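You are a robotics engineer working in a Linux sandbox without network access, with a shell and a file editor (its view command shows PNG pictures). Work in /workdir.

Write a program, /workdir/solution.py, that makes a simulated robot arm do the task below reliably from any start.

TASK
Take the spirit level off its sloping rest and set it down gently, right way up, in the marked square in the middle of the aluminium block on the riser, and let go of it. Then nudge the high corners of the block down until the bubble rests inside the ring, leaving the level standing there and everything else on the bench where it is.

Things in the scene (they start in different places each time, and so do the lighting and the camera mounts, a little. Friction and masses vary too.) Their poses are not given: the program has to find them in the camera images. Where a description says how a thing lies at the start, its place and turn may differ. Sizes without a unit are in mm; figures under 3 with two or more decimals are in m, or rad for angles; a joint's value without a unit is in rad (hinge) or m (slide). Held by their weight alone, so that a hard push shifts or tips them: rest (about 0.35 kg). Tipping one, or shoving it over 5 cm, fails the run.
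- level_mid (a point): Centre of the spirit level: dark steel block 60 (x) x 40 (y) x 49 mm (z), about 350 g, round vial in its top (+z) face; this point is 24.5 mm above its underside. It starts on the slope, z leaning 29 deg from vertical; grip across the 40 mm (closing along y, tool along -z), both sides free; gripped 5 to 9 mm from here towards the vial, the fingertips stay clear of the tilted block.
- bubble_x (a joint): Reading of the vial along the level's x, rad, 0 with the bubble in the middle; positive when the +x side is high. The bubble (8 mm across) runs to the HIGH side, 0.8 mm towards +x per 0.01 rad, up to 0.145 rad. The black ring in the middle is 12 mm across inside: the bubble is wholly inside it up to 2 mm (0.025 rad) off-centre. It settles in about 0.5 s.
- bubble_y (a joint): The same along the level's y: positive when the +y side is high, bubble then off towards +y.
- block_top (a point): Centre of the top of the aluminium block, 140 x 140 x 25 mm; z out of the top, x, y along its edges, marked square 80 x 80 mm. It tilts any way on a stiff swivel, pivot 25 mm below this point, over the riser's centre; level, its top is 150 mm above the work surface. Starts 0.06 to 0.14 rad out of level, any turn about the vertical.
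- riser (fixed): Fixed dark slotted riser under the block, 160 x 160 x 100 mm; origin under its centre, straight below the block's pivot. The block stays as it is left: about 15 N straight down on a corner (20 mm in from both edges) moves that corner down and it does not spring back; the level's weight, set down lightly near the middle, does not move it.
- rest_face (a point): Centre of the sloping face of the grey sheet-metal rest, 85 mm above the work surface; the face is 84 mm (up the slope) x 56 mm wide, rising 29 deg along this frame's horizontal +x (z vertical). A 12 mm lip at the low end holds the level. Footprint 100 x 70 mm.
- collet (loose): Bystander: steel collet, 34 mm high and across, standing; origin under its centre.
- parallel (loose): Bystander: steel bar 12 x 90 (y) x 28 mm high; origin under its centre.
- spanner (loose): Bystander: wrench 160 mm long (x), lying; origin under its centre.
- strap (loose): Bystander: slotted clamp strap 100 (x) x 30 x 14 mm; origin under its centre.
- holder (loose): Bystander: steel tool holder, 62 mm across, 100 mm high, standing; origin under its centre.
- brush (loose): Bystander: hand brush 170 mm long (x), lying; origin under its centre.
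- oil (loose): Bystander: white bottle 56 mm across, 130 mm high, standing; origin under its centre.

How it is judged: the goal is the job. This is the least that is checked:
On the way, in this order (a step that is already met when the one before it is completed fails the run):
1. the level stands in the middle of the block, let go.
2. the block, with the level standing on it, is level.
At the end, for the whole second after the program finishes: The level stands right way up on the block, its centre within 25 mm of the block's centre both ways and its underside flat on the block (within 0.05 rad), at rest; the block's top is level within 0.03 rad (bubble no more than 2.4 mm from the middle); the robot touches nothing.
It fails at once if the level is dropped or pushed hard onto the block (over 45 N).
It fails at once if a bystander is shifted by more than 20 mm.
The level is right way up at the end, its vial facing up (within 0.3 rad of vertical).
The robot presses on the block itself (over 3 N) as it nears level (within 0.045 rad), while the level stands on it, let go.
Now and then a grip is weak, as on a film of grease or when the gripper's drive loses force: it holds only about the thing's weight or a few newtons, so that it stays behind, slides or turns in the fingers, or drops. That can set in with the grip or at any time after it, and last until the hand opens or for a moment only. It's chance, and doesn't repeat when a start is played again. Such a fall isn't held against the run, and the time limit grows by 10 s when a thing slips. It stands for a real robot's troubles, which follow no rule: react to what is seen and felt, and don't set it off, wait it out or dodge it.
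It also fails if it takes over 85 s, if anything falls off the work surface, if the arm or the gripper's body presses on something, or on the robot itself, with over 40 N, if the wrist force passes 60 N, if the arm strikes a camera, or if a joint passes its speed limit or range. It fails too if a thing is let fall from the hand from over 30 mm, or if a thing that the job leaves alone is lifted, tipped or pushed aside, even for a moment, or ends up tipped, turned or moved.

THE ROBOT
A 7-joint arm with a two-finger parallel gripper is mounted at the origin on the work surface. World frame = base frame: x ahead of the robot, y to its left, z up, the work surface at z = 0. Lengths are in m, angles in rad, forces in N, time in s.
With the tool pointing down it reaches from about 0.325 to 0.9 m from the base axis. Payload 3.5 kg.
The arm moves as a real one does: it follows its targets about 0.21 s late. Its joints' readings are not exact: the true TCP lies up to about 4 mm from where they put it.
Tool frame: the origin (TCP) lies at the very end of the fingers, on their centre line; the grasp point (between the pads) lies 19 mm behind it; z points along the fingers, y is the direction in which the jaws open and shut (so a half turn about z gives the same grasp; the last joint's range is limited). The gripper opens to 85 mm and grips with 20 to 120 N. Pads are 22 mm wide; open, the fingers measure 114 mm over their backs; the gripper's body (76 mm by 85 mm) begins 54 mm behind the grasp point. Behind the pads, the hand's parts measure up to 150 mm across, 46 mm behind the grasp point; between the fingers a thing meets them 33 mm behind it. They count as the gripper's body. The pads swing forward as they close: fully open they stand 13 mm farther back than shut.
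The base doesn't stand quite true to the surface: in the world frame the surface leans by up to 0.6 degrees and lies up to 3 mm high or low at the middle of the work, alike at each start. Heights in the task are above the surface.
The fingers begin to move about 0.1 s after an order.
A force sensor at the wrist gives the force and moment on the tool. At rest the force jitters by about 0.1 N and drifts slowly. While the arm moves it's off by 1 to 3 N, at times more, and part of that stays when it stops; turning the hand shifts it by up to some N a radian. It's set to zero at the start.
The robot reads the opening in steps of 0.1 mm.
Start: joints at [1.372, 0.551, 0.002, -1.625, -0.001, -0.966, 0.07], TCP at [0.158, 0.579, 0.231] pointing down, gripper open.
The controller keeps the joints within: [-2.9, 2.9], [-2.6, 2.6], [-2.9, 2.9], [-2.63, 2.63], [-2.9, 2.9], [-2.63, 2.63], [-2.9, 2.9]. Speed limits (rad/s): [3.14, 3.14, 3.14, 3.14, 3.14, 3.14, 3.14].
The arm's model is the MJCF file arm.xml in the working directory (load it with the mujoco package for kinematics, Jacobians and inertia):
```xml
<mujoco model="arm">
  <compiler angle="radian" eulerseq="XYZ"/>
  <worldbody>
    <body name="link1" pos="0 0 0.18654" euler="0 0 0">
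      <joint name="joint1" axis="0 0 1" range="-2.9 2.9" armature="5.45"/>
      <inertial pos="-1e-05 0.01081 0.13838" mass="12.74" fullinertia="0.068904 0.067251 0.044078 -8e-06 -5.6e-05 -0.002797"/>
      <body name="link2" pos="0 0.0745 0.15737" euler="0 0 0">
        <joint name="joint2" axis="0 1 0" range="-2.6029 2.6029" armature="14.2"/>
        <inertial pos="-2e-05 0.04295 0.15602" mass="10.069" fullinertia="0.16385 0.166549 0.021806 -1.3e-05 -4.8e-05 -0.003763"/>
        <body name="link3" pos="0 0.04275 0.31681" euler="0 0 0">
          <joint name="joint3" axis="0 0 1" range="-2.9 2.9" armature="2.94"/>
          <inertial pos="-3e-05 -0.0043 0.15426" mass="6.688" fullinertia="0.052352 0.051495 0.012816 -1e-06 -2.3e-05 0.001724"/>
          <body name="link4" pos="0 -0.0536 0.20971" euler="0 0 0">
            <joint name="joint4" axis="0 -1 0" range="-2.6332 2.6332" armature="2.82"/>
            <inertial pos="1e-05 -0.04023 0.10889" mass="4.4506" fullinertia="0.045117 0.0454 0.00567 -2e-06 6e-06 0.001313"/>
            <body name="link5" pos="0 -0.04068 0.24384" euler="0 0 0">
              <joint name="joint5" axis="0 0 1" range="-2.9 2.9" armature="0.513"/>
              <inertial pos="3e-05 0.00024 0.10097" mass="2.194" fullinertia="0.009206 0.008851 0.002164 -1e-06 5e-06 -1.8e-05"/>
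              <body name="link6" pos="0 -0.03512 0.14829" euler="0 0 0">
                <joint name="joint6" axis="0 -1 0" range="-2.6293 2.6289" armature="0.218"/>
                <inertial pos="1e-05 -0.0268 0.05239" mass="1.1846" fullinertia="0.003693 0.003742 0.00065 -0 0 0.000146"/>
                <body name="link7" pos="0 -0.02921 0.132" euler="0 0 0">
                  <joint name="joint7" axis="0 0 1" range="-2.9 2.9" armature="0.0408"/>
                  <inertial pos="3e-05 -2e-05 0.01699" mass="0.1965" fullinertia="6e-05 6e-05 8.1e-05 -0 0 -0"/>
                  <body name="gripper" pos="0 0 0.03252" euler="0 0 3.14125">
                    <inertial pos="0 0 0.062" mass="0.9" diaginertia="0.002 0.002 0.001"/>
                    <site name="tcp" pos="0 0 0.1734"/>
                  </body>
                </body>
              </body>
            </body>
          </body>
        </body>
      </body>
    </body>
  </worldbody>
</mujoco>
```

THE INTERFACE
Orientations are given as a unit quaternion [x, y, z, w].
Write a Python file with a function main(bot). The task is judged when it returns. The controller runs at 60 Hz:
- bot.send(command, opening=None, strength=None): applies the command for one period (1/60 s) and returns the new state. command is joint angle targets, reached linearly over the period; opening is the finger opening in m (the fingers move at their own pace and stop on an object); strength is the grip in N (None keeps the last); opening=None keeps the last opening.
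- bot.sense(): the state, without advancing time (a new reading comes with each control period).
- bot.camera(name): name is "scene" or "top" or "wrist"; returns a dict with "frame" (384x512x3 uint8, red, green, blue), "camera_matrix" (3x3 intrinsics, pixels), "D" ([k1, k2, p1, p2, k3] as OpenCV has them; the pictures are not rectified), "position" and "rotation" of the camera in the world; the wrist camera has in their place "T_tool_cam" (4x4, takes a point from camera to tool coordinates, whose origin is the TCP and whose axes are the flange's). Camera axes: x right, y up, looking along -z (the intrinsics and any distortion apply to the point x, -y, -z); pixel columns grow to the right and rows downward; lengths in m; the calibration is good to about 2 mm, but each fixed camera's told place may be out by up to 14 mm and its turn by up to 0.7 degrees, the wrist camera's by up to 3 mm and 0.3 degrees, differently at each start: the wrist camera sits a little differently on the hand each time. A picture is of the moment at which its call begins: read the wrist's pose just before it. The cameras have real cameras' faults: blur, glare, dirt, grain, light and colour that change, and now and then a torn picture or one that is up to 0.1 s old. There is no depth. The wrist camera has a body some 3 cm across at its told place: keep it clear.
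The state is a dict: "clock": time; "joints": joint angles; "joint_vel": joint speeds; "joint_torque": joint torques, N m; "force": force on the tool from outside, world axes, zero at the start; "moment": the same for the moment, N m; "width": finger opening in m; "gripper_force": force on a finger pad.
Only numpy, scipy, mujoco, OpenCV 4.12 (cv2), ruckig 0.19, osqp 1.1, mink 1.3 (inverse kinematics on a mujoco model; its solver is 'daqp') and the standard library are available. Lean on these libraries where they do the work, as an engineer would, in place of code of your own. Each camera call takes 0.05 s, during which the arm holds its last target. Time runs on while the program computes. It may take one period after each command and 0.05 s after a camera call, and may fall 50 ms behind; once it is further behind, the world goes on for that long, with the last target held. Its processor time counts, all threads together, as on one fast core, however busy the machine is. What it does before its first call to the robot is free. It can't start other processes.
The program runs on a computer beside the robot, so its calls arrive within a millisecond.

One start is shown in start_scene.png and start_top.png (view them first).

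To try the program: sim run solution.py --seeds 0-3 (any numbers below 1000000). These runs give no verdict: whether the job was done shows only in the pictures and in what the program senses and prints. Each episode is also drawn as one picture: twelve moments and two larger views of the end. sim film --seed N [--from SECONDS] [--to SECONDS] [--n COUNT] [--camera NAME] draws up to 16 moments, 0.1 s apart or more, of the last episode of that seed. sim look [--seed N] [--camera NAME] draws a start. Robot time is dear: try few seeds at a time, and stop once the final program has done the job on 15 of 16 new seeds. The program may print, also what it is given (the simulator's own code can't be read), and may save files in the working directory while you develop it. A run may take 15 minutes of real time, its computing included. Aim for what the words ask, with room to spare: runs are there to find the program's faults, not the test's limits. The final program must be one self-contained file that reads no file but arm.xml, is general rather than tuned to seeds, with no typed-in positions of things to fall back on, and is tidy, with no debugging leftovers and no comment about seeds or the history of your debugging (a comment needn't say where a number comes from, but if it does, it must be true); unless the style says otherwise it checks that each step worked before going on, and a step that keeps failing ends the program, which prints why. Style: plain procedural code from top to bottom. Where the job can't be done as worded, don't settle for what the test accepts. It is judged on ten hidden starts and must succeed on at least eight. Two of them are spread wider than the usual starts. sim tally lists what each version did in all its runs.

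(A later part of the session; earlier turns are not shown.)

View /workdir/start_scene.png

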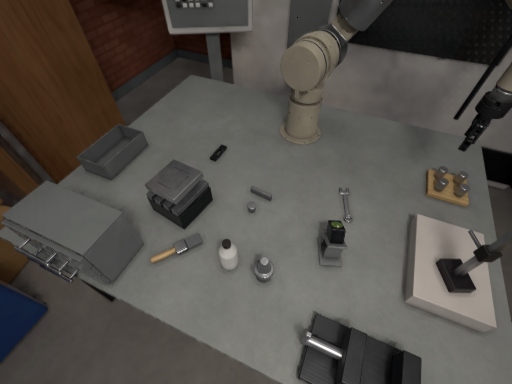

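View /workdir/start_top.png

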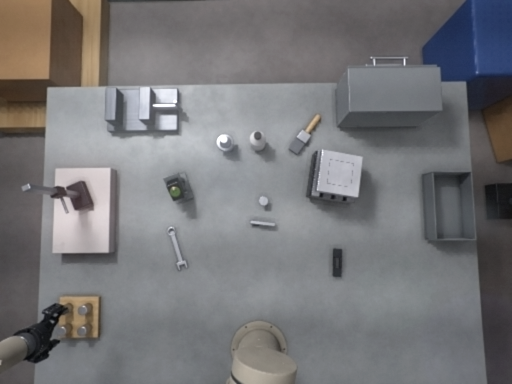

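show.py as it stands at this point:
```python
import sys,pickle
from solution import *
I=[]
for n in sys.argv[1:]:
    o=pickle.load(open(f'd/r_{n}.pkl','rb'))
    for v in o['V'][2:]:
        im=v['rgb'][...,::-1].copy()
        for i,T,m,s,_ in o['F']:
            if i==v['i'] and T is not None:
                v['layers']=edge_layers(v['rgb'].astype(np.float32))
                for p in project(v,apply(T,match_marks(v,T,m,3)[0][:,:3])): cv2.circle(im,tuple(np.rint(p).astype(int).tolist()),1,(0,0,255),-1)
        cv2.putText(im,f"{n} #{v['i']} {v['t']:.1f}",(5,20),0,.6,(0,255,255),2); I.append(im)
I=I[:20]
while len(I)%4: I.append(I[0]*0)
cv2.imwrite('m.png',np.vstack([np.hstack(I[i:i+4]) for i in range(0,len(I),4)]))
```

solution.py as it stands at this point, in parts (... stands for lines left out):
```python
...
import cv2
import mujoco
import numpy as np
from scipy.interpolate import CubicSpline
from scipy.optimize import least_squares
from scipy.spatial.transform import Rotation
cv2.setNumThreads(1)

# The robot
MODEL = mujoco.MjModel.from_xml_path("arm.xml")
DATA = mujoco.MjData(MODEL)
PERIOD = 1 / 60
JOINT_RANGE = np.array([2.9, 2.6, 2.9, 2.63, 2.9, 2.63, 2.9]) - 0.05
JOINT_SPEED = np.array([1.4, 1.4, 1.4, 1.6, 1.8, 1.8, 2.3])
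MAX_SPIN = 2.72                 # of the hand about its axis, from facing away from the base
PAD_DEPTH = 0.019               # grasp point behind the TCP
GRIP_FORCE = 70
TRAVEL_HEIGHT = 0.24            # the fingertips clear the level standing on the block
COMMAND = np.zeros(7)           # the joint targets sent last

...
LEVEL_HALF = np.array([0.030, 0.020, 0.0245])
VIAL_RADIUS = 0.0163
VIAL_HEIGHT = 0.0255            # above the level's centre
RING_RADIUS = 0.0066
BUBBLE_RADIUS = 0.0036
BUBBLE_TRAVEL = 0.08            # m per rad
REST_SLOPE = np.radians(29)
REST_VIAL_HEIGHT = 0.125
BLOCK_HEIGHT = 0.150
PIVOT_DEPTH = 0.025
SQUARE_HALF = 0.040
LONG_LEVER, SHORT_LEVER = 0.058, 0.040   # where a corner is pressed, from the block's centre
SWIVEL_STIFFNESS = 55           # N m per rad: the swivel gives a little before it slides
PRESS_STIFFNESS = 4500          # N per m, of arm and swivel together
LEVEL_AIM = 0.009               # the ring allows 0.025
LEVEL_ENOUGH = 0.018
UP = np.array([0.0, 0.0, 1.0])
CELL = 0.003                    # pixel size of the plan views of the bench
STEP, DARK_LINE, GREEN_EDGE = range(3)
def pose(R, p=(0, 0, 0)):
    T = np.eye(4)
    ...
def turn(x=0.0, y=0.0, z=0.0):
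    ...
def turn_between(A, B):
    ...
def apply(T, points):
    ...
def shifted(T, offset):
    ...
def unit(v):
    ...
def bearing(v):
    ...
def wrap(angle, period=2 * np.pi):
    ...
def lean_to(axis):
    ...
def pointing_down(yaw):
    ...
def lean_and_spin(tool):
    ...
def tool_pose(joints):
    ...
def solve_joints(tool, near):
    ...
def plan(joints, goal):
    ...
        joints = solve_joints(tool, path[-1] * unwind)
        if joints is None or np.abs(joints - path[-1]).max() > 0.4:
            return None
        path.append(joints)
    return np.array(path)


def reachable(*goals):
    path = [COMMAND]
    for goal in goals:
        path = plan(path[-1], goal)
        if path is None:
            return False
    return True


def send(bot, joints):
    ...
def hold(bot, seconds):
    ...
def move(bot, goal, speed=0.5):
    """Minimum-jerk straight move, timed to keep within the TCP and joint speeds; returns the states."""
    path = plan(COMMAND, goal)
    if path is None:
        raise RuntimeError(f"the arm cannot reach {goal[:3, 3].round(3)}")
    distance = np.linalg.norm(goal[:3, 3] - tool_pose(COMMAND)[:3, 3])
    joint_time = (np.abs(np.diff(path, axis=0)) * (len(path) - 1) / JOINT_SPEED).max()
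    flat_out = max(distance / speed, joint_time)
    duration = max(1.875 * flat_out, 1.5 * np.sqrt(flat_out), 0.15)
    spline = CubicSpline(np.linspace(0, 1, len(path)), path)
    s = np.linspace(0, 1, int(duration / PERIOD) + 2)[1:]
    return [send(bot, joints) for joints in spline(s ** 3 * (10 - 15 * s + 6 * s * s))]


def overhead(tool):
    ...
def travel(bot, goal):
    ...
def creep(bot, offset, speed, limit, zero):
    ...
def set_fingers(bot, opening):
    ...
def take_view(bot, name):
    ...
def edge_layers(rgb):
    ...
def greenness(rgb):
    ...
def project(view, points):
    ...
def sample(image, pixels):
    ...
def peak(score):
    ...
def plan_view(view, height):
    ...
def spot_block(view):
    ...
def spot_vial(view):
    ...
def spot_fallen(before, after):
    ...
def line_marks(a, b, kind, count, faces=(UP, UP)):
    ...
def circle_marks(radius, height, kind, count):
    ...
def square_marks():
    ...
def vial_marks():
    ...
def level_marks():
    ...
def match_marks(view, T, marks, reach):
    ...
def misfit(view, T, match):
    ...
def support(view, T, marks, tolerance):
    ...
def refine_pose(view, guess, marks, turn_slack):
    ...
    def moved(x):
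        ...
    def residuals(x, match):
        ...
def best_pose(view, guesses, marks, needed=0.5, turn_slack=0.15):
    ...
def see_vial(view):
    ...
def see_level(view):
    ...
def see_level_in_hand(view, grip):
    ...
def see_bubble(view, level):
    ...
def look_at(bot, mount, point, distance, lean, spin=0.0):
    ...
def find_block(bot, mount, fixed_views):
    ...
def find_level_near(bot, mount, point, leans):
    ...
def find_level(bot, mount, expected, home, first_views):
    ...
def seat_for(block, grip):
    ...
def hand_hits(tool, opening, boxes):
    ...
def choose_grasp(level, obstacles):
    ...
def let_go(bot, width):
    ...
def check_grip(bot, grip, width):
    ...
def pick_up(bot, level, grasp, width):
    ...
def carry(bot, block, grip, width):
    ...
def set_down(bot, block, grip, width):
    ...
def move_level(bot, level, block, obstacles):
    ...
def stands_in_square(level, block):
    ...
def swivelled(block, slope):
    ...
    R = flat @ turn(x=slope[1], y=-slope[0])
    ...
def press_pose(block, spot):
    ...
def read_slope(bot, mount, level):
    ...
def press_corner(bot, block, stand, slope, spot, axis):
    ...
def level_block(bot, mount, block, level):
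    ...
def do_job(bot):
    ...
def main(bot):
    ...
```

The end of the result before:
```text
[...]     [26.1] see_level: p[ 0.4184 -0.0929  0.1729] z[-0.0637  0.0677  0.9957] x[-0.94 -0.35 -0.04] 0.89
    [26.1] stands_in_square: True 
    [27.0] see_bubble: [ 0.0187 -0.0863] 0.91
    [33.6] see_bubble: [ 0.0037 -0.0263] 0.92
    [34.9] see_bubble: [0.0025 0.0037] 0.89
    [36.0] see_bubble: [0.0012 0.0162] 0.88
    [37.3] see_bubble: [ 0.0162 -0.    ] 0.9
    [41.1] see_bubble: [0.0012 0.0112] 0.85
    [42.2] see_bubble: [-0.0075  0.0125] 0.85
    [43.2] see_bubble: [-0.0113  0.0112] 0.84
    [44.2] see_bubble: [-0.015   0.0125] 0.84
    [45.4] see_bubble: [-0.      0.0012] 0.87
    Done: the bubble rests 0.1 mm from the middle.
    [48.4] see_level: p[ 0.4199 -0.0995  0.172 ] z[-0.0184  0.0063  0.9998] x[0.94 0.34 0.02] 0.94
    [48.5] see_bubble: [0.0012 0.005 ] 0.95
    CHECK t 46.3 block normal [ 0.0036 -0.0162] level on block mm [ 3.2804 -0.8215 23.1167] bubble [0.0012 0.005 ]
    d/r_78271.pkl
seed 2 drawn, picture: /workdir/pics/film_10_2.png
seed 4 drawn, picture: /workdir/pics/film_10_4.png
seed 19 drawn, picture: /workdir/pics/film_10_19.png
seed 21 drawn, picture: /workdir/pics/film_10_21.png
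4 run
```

```bash
cd /workdir; sim tally; cat > t6.py <<'E'
import solution as S, pickle, collections,sys
from solution import *
mount=pickle.load(open('d/p0.pkl','rb'))['wrist']['T_tool_cam']
class B:
    def __init__(s): s.Q=[];
    def send(s,q,*a): s.Q.append(q); return s.sense()
    def sense(s): return dict(force=np.zeros(3),joints=COMMAND.copy(),width=.04,clock=0)
S.take_view=lambda b,n:None
rng=np.random.default_rng(int(sys.argv[1])); vm=0;qm=0;pit=collections.Counter()
for i in range(100):
    while 1:
        p,l=[np.array([rng.uniform(.35,.72),rng.uniform(-.38,.38),z]) for z in(.15,.1)]
        if np.linalg.norm((p-l)[:2])>.18 and max(np.linalg.norm(p[:2]),np.linalg.norm(l[:2]))<.78: break
    yaw=rng.uniform(-1.2,1.2) if i%4 else rng.uniform(-3.14,3.14)
    block=pose(turn(*rng.uniform(-.1,.1,2))@turn(z=rng.uniform(0,1.57)),p); level=pose(turn(z=yaw)@turn(y=-REST_SLOPE),l)
    b=B(); COMMAND[:]=[1.372, 0.551, 0.002, -1.625, -0.001, -0.966, 0.07]
    try:
        st='lb';look_at(b,mount,p,.29,(.35,0))
        st='ll';look_at(b,mount,apply(level,UP*.025),.23,(.2,0))
        st='cg';g,w=choose_grasp(level,[(pose(turn(z=bearing(block[:, 0])), p * [1, 1, 0]), [0.083, 0.083, 0.145]),(pose(turn(z=yaw), l * [1, 1, 0]), [0.07, 0.038, 0.07])]); grip=np.linalg.inv(g)@level; pit[(round(w,2),round(np.degrees(np.arccos(min(1,-grip[2,2])))))]+=1
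        st='pk';travel(b,shifted(g,.055*UP));creep(b,-.055*UP,.04,8,np.zeros(3));move(b,shifted(g,.015*UP))
        st='ca';carry(b,block,grip,.04);move(b,seat_for(block,grip));move(b,shifted(tool_pose(COMMAND),.05*UP))
        st='l2';look_at(b,mount,p+.049*UP,.23,(.2,0))
        for k in range(4):
            st='pr';travel(b,press_pose(block,rng.choice([-1,1],2)*rng.permutation([.058,.04])))
    except RuntimeError as e: print(st,p.round(2),l.round(2),round(yaw,2),e)
    Q=np.array(b.Q); vm=np.maximum(vm,np.abs(np.diff(Q,axis=0)).max(0)*60); qm=np.maximum(qm,abs(Q).max(0))
print(vm.round(2),qm.round(2),pit)
E
for k in 1 2 3; do python t6.py $k > o$k.txt & done; wait; cat o1.txt o2.txt o3.txt
```

View /workdir/pics/film_10_21.png

```text
version 1, probe0.py: 1 runs, on seeds 0; peak wrist force 0 N, highest fall 0 mm, largest shift of a thing to be left alone 0 mm
version 2, probe1.py: 4 runs, on seeds 4,11,27,32; peak wrist force 2 N, highest fall 0 mm, largest shift of a thing to be left alone 0 mm
version 3, dev.py: 1 runs, on seeds 0; peak wrist force 18 N, highest fall 0 mm, largest shift of a thing to be left alone 1 mm
version 4, dev.py: 4 runs, on seeds 2,4,19,21; peak wrist force 19 N, highest fall 0 mm, largest shift of a thing to be left alone 2 mm
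The program as it stands hasn't run.
[1.4  0.95 1.23 1.28 1.42 1.68 2.3 ] [1.53 1.33 1.24 2.57 2.13 2.06 2.84] Counter({(np.float64(0.04), 0): 92, (np.float64(0.04), 15): 8})
[1.4  1.31 1.38 1.32 1.54 1.66 2.3 ] [1.67 1.31 1.11 2.58 1.48 1.86 2.8 ] Counter({(np.float64(0.04), 0): 95, (np.float64(0.04), 15): 5})
pk [0.43 0.27 0.15] [ 0.4  -0.15  0.1 ] -0.02 the arm came to the end of its range
[1.4  0.98 1.23 1.28 1.57 1.68 2.3 ] [1.67 1.17 1.06 2.57 2.13 1.9  2.85] Counter({(np.float64(0.04), 0): 96, (np.float64(0.04), 15): 4})
```

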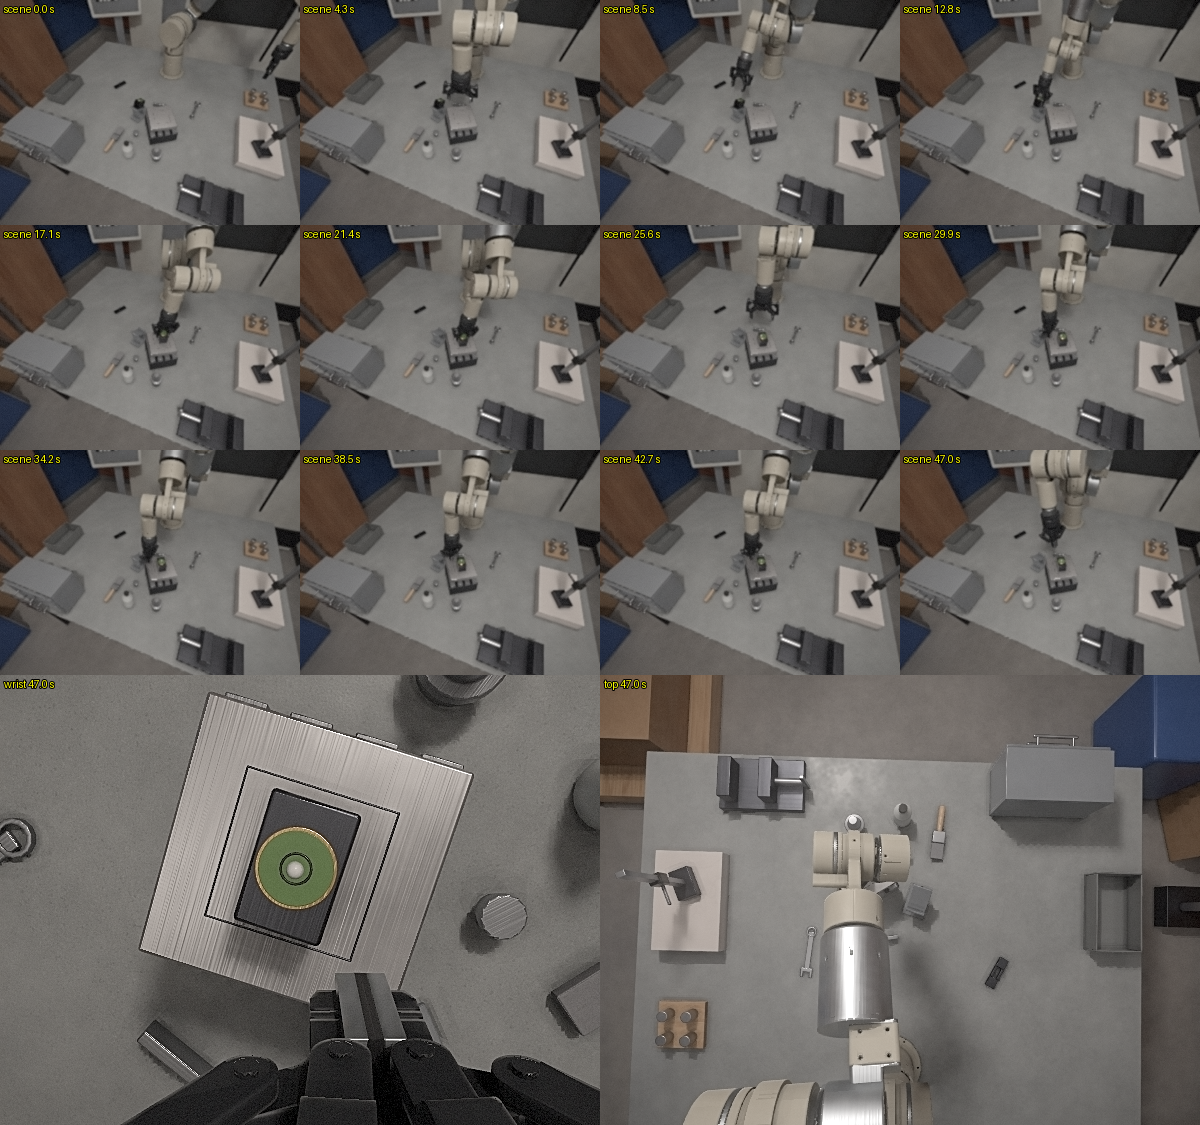

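```bash
cd /workdir; python - <<'E'
s=open('solution.py').read()
s=s.replace('''def reachable(*goals):
    path''','''def reachable(*goals):
    """Whether the arm can go through the goals in turn, with some range to spare at the elbow."""
    path''').replace('''        if path is None:
            return False''','''        if path is None or np.abs(path[1:, 3]).max() > max(JOINT_RANGE[3] - 0.06, abs(path[0, 3]) + 0.01):
            return False''')
open('solution.py','w').write(s)
E
python t6.py 3; cat solution.py harness.py > dev.py; sim run dev.py --seeds 6,8,9,11,15,27,32,39 > out.txt; grep -v see_bubble out.txt
```

```text
pk [0.43 0.27 0.15] [ 0.4  -0.15  0.1 ] -0.02 the arm came to the end of its range
[1.4  0.98 1.23 1.28 1.57 1.68 2.3 ] [1.67 1.17 1.01 2.48 2.13 1.9  2.85] Counter({(np.float64(0.04), 0): 91, (np.float64(0.04), 15): 9})
seed 6: ran (52.49 s, 3.84 s of it while the program computed)
  peaks (forces smoothed over 0.04 s; joint_speed as a share of its limit): {'wrist_N': 18.76, 'joint_speed': 0.7}
  printed:
    [3.7] find_block: p[0.5838 0.2552 0.1521] z[ 0.0185 -0.1057  0.9942] x[0.71 0.7  0.06] 0.96
    [6.9] see_level: p[ 0.6224 -0.1938  0.1016] z[-0.4247  0.2314  0.8753] x[ 0.77 -0.42  0.48] 0.87
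    [12.9] see_level_in_hand: p[-0.0005  0.0005 -0.0127] z[ 0.0053  0.     -1.    ] x[ 1.   -0.    0.01] 0.73
    [17.2] see_level_in_hand: p[-0.0002  0.0005 -0.0131] z[ 0.0096  0.     -1.    ] x[ 1.   -0.    0.01] 0.75
    [25.9] see_level: p[0.5847 0.2528 0.1741] z[ 0.0286 -0.0953  0.995 ] x[0.71 0.7  0.05] 0.86
    [25.9] stands_in_square: True 
    Done: the bubble rests 0.3 mm from the middle.
    [51.0] see_level: p[0.5833 0.258  0.1748] z[0.0095 0.0441 0.999 ] x[ 0.71  0.7  -0.04] 0.91
    CHECK t 48.9 block normal [-0.0252 -0.0222] level on block mm [ 0.5006 -0.9947 23.4967] bubble [ 0.005  -0.0013]
    d/r_44734.pkl
seed 8: ran (50.86 s, 3.44 s of it while the program computed)
  peaks (forces smoothed over 0.04 s; joint_speed as a share of its limit): {'wrist_N': 20.81, 'joint_speed': 0.65}
  printed:
    [3.5] find_block: p[0.5256 0.2656 0.1508] z[ 0.0807 -0.0373  0.996 ] x[ 0.97  0.23 -0.07] 0.98
    [7.0] see_level: p[ 0.5356 -0.2593  0.1017] z[-0.4576  0.1073  0.8826] x[ 0.86 -0.19  0.47] 0.9
    [12.9] see_level_in_hand: p[-0.0007 -0.0018 -0.0125] z[-0.006  0.    -1.   ] x[ 1.   -0.   -0.01] 0.65
    [17.6] see_level_in_hand: p[-0.0008 -0.0016 -0.0119] z[-0.0103  0.     -0.9999] x[ 1.   -0.   -0.01] 0.76
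    [26.0] see_level: p[0.5286 0.2645 0.1741] z[ 0.1035 -0.0467  0.9935] x[ 0.97  0.22 -0.09] 0.92
    [26.0] stands_in_square: True 
    Done: the bubble rests 0.4 mm from the middle.
    [49.4] see_level: p[0.5249 0.2659 0.1738] z[ 0.0706 -0.0338  0.9969] x[ 0.97  0.23 -0.06] 0.91
    CHECK t 47.3 block normal [-0.0169 -0.0298] level on block mm [ 0.1599  0.3714 23.9498] bubble [0.0062 0.0062]
    d/r_52469.pkl
seed 9: ran (51.13 s, 3.66 s of it while the program computed)
  peaks (forces smoothed over 0.04 s; joint_speed as a share of its limit): {'wrist_N': 19.74, 'joint_speed': 0.66}
  printed:
    [4.8] find_block: p[ 0.6167 -0.1147  0.1486] z[0.0482 0.0588 0.9971] x[ 0.98  0.16 -0.06] 0.96
    [7.4] see_level: p[0.5692 0.1253 0.1042] z[-0.4713  0.0541  0.8803] x[ 0.87 -0.1   0.47] 0.9
    [13.5] see_level_in_hand: p[-0.002   0.0008 -0.0107] z[-0.0009 -0.     -1.    ] x[ 1.  0. -0.] 0.64
    [16.8] see_level_in_hand: p[-0.0022  0.0009 -0.0099] z[-0.0067 -0.     -1.    ] x[ 1.    0.   -0.01] 0.68
    [25.2] see_level: p[ 0.6193 -0.1137  0.1725] z[0.061  0.0731 0.9955] x[-0.98 -0.17  0.07] 0.88
    [25.2] stands_in_square: True 
    Done: the bubble rests 0.4 mm from the middle.
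    [49.6] see_level: p[ 0.6188 -0.1134  0.1728] z[-0.0375 -0.0313  0.9988] x[0.99 0.17 0.04] 0.89
    CHECK t 47.6 block normal [-0.0016  0.0028] level on block mm [ 2.7222  0.3161 23.9916] bubble [ 0.0062 -0.005 ]
    d/r_72450.pkl
seed 11: ran (47.83 s, 3.41 s of it while the program computed)
  peaks (forces smoothed over 0.04 s; joint_speed as a share of its limit): {'wrist_N': 19.32, 'joint_speed': 0.47}
  printed:
    [3.0] find_block: p[0.4255 0.3201 0.15  ] z[0.0252 0.0949 0.9952] x[ 0.99  0.17 -0.04] 0.98
    [6.5] see_level: p[ 0.5441 -0.1861  0.1002] z[-0.3694  0.2955  0.8811] x[ 0.7  -0.54  0.47] 0.89
    [12.5] see_level_in_hand: p[-0.0007  0.0002 -0.0105] z[-0.0053 -0.     -1.    ] x[ 1.   -0.   -0.01] 0.65
    [17.2] see_level_in_hand: p[-0.0004  0.0005 -0.0109] z[-0.0042 -0.     -1.    ] x[ 1. -0. -0.] 0.81
    [25.9] see_level: p[0.4273 0.3218 0.1737] z[0.08   0.1135 0.9903] x[-0.98 -0.16  0.1 ] 0.9
    [25.9] stands_in_square: True 
    Done: the bubble rests 0.6 mm from the middle.
    [46.3] see_level: p[0.4275 0.3173 0.1733] z[-0.016  -0.0101  0.9998] x[0.99 0.17 0.02] 0.94
    CHECK t 44.5 block normal [ 0.0036 -0.0069] level on block mm [ 2.6503 -0.8469 23.6247] bubble [0.0012 0.0025]
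    d/r_59659.pkl
seed 15: ran (49.73 s, 3.48 s of it while the program computed)
  peaks (forces smoothed over 0.04 s; joint_speed as a share of its limit): {'wrist_N': 18.78, 'joint_speed': 0.68}
  printed:
    [3.8] find_block: p[0.5605 0.1996 0.1517] z[-0.0908  0.0606  0.994 ] x[0.96 0.28 0.07] 0.98
    [6.9] see_level: p[ 0.4134 -0.1643  0.1038] z[-0.4615  0.0633  0.8849] x[ 0.88 -0.12  0.47] 0.92
    [12.4] see_level_in_hand: p[-0.0016 -0.0033 -0.0116] z[-0.2503 -0.     -0.9682] x[ 0.97 -0.   -0.25] 0.83
    [16.4] see_level_in_hand: p[-0.0014 -0.0032 -0.0119] z[-0.2531 -0.     -0.9674] x[ 0.97 -0.   -0.25] 0.81
    [24.8] see_level: p[0.5587 0.2012 0.1746] z[-0.0929  0.0493  0.9945] x[-0.96 -0.27 -0.08] 0.87
    [24.8] stands_in_square: True 
    Done: the bubble rests 0.6 mm from the middle.
    [48.2] see_level: p[0.5634 0.1926 0.175 ] z[-0.0178  0.0049  0.9998] x[-0.97 -0.26 -0.02] 0.95
    CHECK t 46.3 block normal [-0.0089  0.004 ] level on block mm [ 1.2759 -0.3384 23.4492] bubble [ 0.0025 -0.0025]
    d/r_86741.pkl
seed 27: ran (50.18 s, 3.23 s of it while the program computed)
  peaks (forces smoothed over 0.04 s; joint_speed as a share of its limit): {'wrist_N': 23.43, 'joint_speed': 0.68}
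  printed:
    [5.1] find_block: p[ 0.4783 -0.2807  0.1461] z[-0.0579 -0.11    0.9922] x[0.89 0.44 0.1 ] 0.97
    [8.6] see_level: p[0.644  0.2173 0.1015] z[-0.4342  0.2083  0.8764] x[ 0.79 -0.38  0.48] 0.9
    [14.6] see_level_in_hand: p[-0.0001  0.001  -0.0135] z[ 0.0163  0.     -0.9999] x[1.   0.   0.02] 0.67
    [19.1] see_level_in_hand: p[-0.0006  0.0016 -0.0117] z[ 0.0027  0.     -1.    ] x[1. 0. 0.] 0.68
    [27.9] see_level: p[ 0.4775 -0.2861  0.1683] z[-0.0378 -0.1115  0.993 ] x[-0.43  0.9   0.08] 0.9
    [27.9] stands_in_square: True 
    Done: the bubble rests 0.4 mm from the middle.
    [48.7] see_level: p[ 0.4809 -0.278   0.17  ] z[-0.0222 -0.0016  0.9998] x[ 0.43 -0.9   0.01] 0.93
    CHECK t 46.9 block normal [ 0.0099 -0.0053] level on block mm [ 1.1865 -3.1995 23.6532] bubble [-0.005  -0.0013]
    d/r_54898.pkl
seed 32: ran (54.38 s, 3.74 s of it while the program computed)
  peaks (forces smoothed over 0.04 s; joint_speed as a share of its limit): {'wrist_N': 21.22, 'joint_speed': 0.7}
  printed:
    [5.0] find_block: p[ 0.6543 -0.1913  0.1484] z[-0.0484 -0.1091  0.9928] x[0.9  0.43 0.09] 0.98
    [8.0] see_level: p[0.5249 0.1506 0.1045] z[-0.4684  0.0001  0.8835] x[ 0.88 -0.    0.47] 0.91
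    [14.0] see_level_in_hand: p[ 0.     -0.0009 -0.0123] z[-0.0024 -0.     -1.    ] x[ 1.  0. -0.] 0.8
    [17.9] see_level_in_hand: p[-0.0001 -0.0007 -0.0116] z[-0.0107 -0.     -0.9999] x[ 1.    0.   -0.01] 0.78
    [26.9] see_level: p[ 0.6547 -0.1942  0.1712] z[-0.0445 -0.1172  0.9921] x[0.9  0.42 0.09] 0.93
    [26.9] stands_in_square: True 
    Done: the bubble rests 0.5 mm from the middle.
    [52.9] see_level: p[ 0.6576 -0.1891  0.171 ] z[-0.0117 -0.0112  0.9999] x[-0.91 -0.42 -0.02] 0.96
    CHECK t 51.0 block normal [-0.0006  0.0019] level on block mm [ 1.8866 -0.4703 22.8636] bubble [-0.0038 -0.0025]
    d/r_67647.pkl
seed 39: ran (53.53 s, 3.54 s of it while the program computed)
  peaks (forces smoothed over 0.04 s; joint_speed as a share of its limit): {'wrist_N': 14.95, 'joint_speed': 0.69}
  printed:
    [5.1] find_block: p[ 0.5954 -0.2183  0.1471] z[-0.0784  0.0109  0.9969] x[0.94 0.34 0.07] 0.98
    [8.1] see_level: p[0.4249 0.1153 0.1034] z[-0.4665 -0.0521  0.883 ] x[0.88 0.09 0.47] 0.93
    [15.1] see_level_in_hand: p[ 0.0005  0.0007 -0.0137] z[-0.0009 -0.     -1.    ] x[ 1.  0. -0.] 0.77
    [19.3] see_level_in_hand: p[-0.0001  0.0013 -0.0117] z[-0.0173 -0.     -0.9998] x[ 1.    0.   -0.02] 0.69
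    [28.2] see_level: p[ 0.5943 -0.2187  0.1712] z[-0.0916  0.0215  0.9956] x[0.94 0.34 0.08] 0.91
    [28.2] stands_in_square: True 
    Done: the bubble rests 0.1 mm from the middle.
    [52.1] see_level: p[ 0.5978 -0.2191  0.1719] z[0.0235 0.0842 0.9962] x[ 0.94  0.34 -0.05] 0.91
    CHECK t 50.0 block normal [-0.0047 -0.0224] level on block mm [-0.4885 -1.8993 24.7823] bubble [0.0025 0.0012]
    d/r_52533.pkl
seed 6 drawn, picture: /workdir/pics/film_18_6.png
seed 8 drawn, picture: /workdir/pics/film_18_8.png
seed 9 drawn, picture: /workdir/pics/film_18_9.png
seed 11 drawn, picture: /workdir/pics/film_18_11.png
seed 15 drawn, picture: /workdir/pics/film_18_15.png
seed 27 drawn, picture: /workdir/pics/film_18_27.png
seed 32 drawn, picture: /workdir/pics/film_18_32.png
seed 39 drawn, picture: /workdir/pics/film_18_39.png
8 run
```

```bash
cd /workdir; sed -i 's/round(yaw,2),e)/round(yaw,2),e,COMMAND.round(2))/' t6.py; python t6.py 3; sim tally | tail -2; cat > t7.py <<'E'
import sys,pickle
from solution import *
np.set_printoptions(precision=4,suppress=True)
I=[]
for n in sys.argv[1:]:
    o=pickle.load(open(f'd/r_{n}.pkl','rb')); v=o['V'][-1]; I.append(v['rgb'][...,::-1])
    v['layers']=edge_layers(v['rgb'].astype(np.float32))
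    B=[f[1] for f in o['F'] if f[0]==v['i']][0]; m=match_marks(v,B,square_marks(),3)
    print(n,B[:2,2],np.abs(misfit(v,B,m)).reshape(4,-1).mean(1),m[3].reshape(4,-1).mean(1))
cv2.imwrite('m.png',np.vstack([np.hstack(I[i:i+4]) for i in range(0,len(I),4)]))
E
python t7.py $(grep -oP 'd/r_\K\d+' out.txt)
```

View /workdir/m.png

```text
pk [0.43 0.27 0.15] [ 0.4  -0.15  0.1 ] -0.02 the arm came to the end of its range [-0.68  0.59 -0.11 -2.43  2.13 -0.47 -2.85]
[1.4  0.98 1.23 1.28 1.57 1.68 2.3 ] [1.67 1.17 1.01 2.48 2.13 1.9  2.85] Counter({(np.float64(0.04), 0): 91, (np.float64(0.04), 15): 9})
version 5, dev.py: 8 runs, on seeds 6,8-9,11,15,27,32,39; peak wrist force 23 N, highest fall 0 mm, largest shift of a thing to be left alone 2 mm
The program as it stands hasn't run.
44734 [-0.0252 -0.0222] [0.0437 0.0676 0.3519 0.0585] [0.975  0.9773 0.9382 0.9396]
52469 [-0.0169 -0.0298] [0.0317 0.0553 0.1825 0.0439] [0.981  0.9808 0.9524 0.9825]
72450 [-0.0016  0.0028] [0.0516 0.062  0.0828 0.0486] [0.9655 0.9256 0.9405 0.9463]
59659 [ 0.0036 -0.0069] [0.0349 0.0204 0.0519 0.0259] [0.9666 0.9786 0.9783 0.9795]
86741 [-0.0089  0.004 ] [0.0254 0.026  0.1608 0.035 ] [0.9649 0.9746 0.978  0.9757]
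54898 [ 0.0099 -0.0053] [0.0222 0.0192 0.0321 0.029 ] [0.9662 0.9726 0.9667 0.9698]
67647 [-0.0006  0.0019] [0.036  0.0159 0.0407 0.0418] [0.9848 0.9752 0.9813 0.9797]
52533 [-0.0047 -0.0224] [0.061  0.0665 0.283  0.0719] [0.9849 0.9718 0.9382 0.9835]
```

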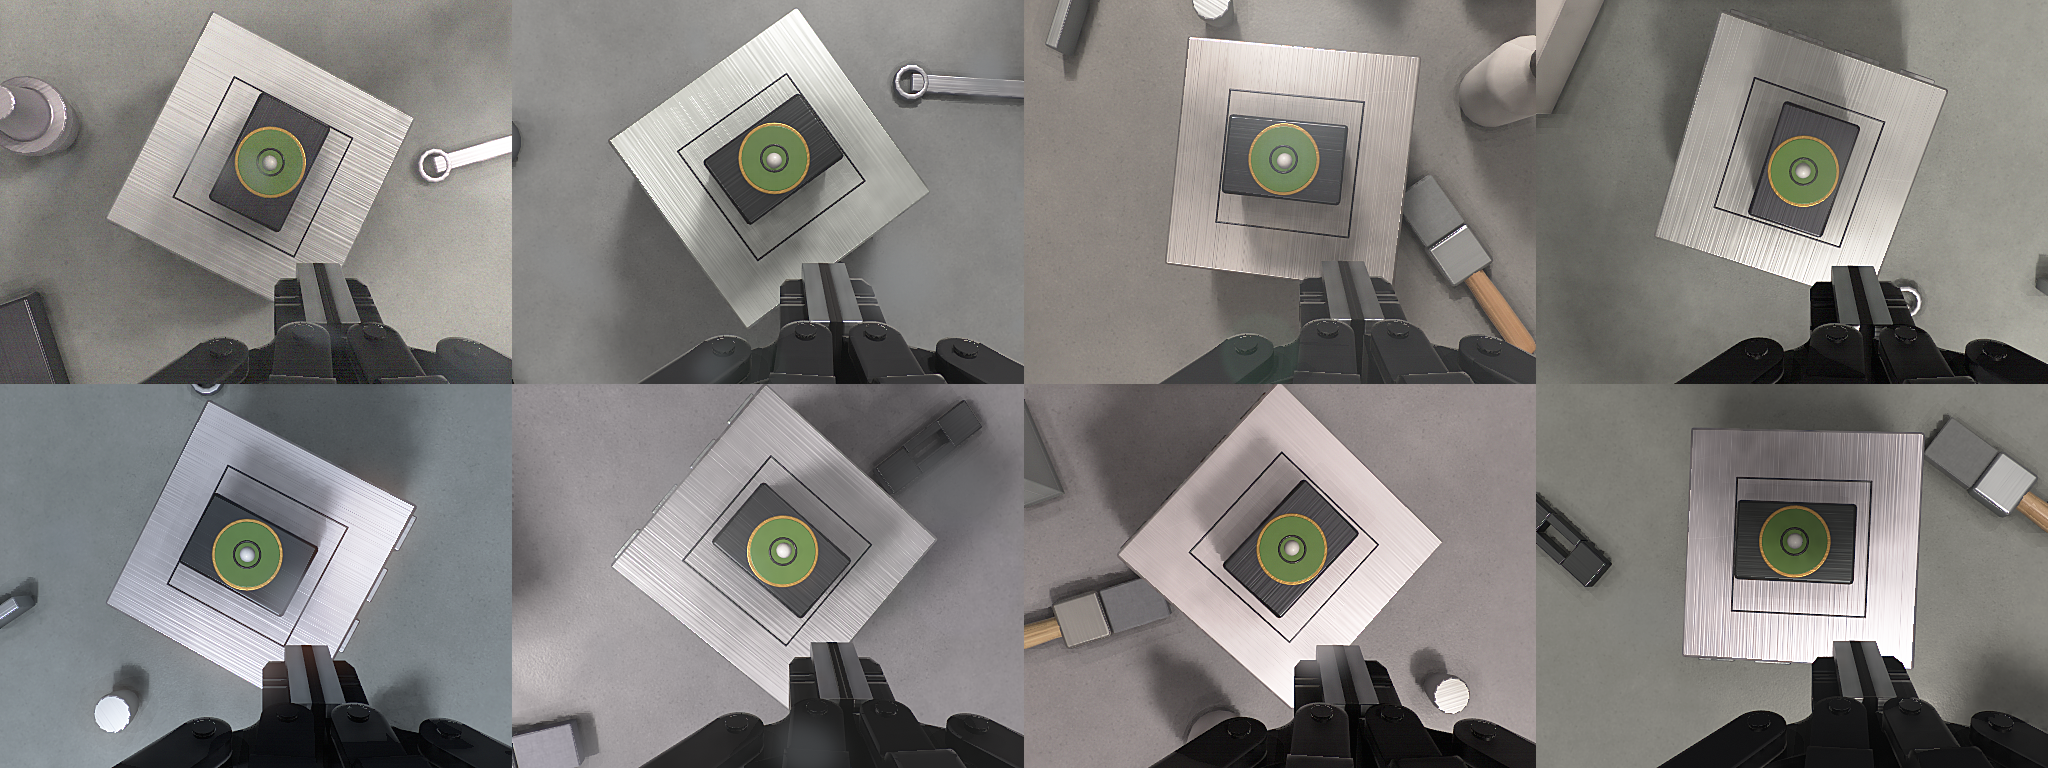

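```bash
cd /workdir; python - <<'E'
s=open('solution.py').read()
s=s.replace("with some range to spare at the elbow.","with some range to spare at each.")
s=s.replace("np.abs(path[1:, 3]).max() > max(JOINT_RANGE[3] - 0.06, abs(path[0, 3]) + 0.01)","(np.abs(path[-1]) > np.maximum(EASY_RANGE, np.abs(path[0]) + 0.01)).any()")
s=s.replace("JOINT_SPEED =","EASY_RANGE = np.array([2.7, 2.4, 1.5, 2.52, 1.4, 2.4, 2.78])\nJOINT_SPEED =",1)
open('solution.py','w').write(s)
E
for k in 1 3 4; do python t6.py $k > o$k.txt & done; wait; cat o1.txt o3.txt o4.txt
cat > inject.py <<'E'

_T=[None];_sd2=send;_ca=carry
def carry(bot,*a):
    if _T[0] is None: _T[0]=bot.sense()['clock']+DELAY
    r=_ca(bot,*a); print('lost',r); return r
def send(bot,j):
    t=bot.sense()['clock']
    if _T[0] and 0<t-_T[0]<.4:
        COMMAND[:]=j; return bot.send(COMMAND.copy(),.043 if t-_T[0]<.3 else 0.)
    return _sd2(bot,j)
E
(cat solution.py harness.py inject.py; echo DELAY=2.2) > dev_drop.py; sim run dev_drop.py --seeds 1,3 > out.txt; grep -v see_bubble out.txt
```

```text
[1.4  0.95 1.23 1.28 1.39 1.68 2.3 ] [1.53 1.4  1.04 2.49 1.13 2.34 2.8 ] Counter({(np.float64(0.04), 0): 85, (np.float64(0.04), 15): 14, (np.float64(0.04), 30): 1})
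[1.4  0.98 1.28 1.28 1.55 1.67 2.3 ] [1.67 1.18 1.01 2.49 1.34 1.92 2.8 ] Counter({(np.float64(0.04), 0): 90, (np.float64(0.04), 15): 10})
[1.4  0.97 1.32 1.33 1.46 1.66 2.3 ] [1.4  1.14 0.93 2.52 1.32 1.71 2.8 ] Counter({(np.float64(0.04), 0): 92, (np.float64(0.04), 15): 6, (np.float64(0.04), 30): 2})
seed 1: ran (103.09 s, 5.31 s of it while the program computed)
  peaks (forces smoothed over 0.04 s; joint_speed as a share of its limit): {'wrist_N': 17.75, 'joint_speed': 0.68}
  printed:
    [4.9] find_block: p[ 0.5984 -0.1571  0.1482] z[-0.0166  0.0797  0.9967] x[ 0.32  0.94 -0.07] 0.96
    [8.2] see_level: p[0.5206 0.3114 0.1034] z[-0.4696  0.1143  0.8754] x[ 0.85 -0.21  0.48] 0.84
    [14.3] see_level_in_hand: p[-0.0047 -0.0022  0.0007] z[ 0.012  -0.     -0.9999] x[ 1.   -0.    0.01] 0.72
    The level slipped as it was lifted.
    [20.5] see_level: p[0.521  0.313  0.1034] z[-0.4663  0.1119  0.8775] x[ 0.85 -0.2   0.48] 0.87
    [20.5] stands_in_square: False 
    [26.6] see_level_in_hand: p[-0.0044 -0.0022  0.0006] z[ 0.0096 -0.     -1.    ] x[ 1.   -0.    0.01] 0.72
    The level slipped as it was lifted.
    [32.7] see_level: p[0.5216 0.3146 0.1035] z[-0.4703  0.1086  0.8758] x[ 0.85 -0.2   0.48] 0.87
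    [32.7] stands_in_square: False 
    [38.8] see_level_in_hand: p[ 0.0022 -0.0027 -0.0107] z[-0.007  0.    -1.   ] x[ 1.   -0.   -0.01] 0.68
    lost [0.5601 0.0971 0.2134]
    The level dropped out of the fingers on the way.
    [46.0] see_level: None 0.68
    [48.5] see_level: None 0.68
    [52.9] spot_fallen: [0.581 0.178 0.035] 
    [56.8] see_level: p[0.5334 0.1805 0.0156] z[ 0.9448  0.3277 -0.0024] x[-0.33  0.94  0.02] 0.8
    [59.2] see_level: p[0.5342 0.18   0.0164] z[ 0.9452  0.3263 -0.0059] x[-0.33  0.95  0.01] 0.8
    [59.2] stands_in_square: False 
    [65.3] see_level_in_hand: p[-0.0028 -0.0023 -0.0103] z[ 0.7016 -0.     -0.7126] x[-0. -1. -0.] 0.78
    lost None
    [70.9] see_level_in_hand: p[-0.003  -0.0024 -0.0102] z[ 0.6976 -0.     -0.7165] x[-0. -1. -0.] 0.77
    [80.5] see_level: p[ 0.5968 -0.1528  0.1704] z[-0.0034  0.0591  0.9982] x[-0.33 -0.94  0.05] 0.81
    [80.5] stands_in_square: True 
    Done: the bubble rests 0.1 mm from the middle.
    d/r_48464.pkl
seed 3: ran (86.1 s, 3.23 s of it while the program computed)
  peaks (forces smoothed over 0.04 s; joint_speed as a share of its limit): {'wrist_N': 26.69, 'joint_speed': 0.54}
  printed:
    [5.2] find_block: p[ 0.5053 -0.2915  0.1485] z[ 0.0571 -0.0756  0.9955] x[ 0.87  0.49 -0.01] 0.97
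    [8.9] see_level: p[0.3947 0.2597 0.1055] z[-0.4658  0.0291  0.8844] x[ 0.88 -0.06  0.47] 0.91
    [15.5] see_level_in_hand: p[ 0.0001 -0.0004 -0.0127] z[ 0.0005  0.     -1.    ] x[1. 0. 0.] 0.8
    lost [0.427  0.1296 0.211 ]
    The level dropped out of the fingers on the way.
    [23.7] see_level: None 0.8
    [25.9] see_level: None 0.8
    [28.9] spot_fallen: [0.434 0.193 0.035] 
    [32.4] see_level: p[0.4208 0.217  0.0237] z[0.6147 0.7785 0.1266] x[-0.79  0.6   0.14] 0.64
    [32.4] stands_in_square: False 
    The fingers met something on the way down.
    [39.3] see_level: None 0.64
    [41.7] see_level: None 0.64
    [46.4] spot_fallen: [0.434 0.193 0.035] 
    [49.8] see_level: p[0.421  0.2163 0.0242] z[0.6025 0.788  0.127 ] x[-0.8   0.59  0.12] 0.66
    [49.8] stands_in_square: False 
    The fingers met something on the way down.
    [56.6] see_level: None 0.66
    [59.1] see_level: None 0.66
    [63.7] spot_fallen: [0.431 0.193 0.035] 
    [67.2] see_level: p[0.4205 0.2161 0.0241] z[0.6021 0.7878 0.1298] x[-0.8   0.59  0.14] 0.64
    [67.2] stands_in_square: False 
    The fingers met something on the way down.
    [74.0] see_level: None 0.64
    [76.5] see_level: None 0.64
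    [81.1] spot_fallen: [0.431 0.193 0.035] 
    [84.6] see_level: p[0.42   0.2156 0.0237] z[0.5951 0.7931 0.1299] x[-0.8   0.58  0.14] 0.65
    [84.6] stands_in_square: False 
    Stopped: four tries did not get the level into the marked square.
    d/r_81328.pkl
seed 1 drawn, picture: /workdir/pics/film_20_1.png
seed 3 drawn, picture: /workdir/pics/film_20_3.png
2 run
```

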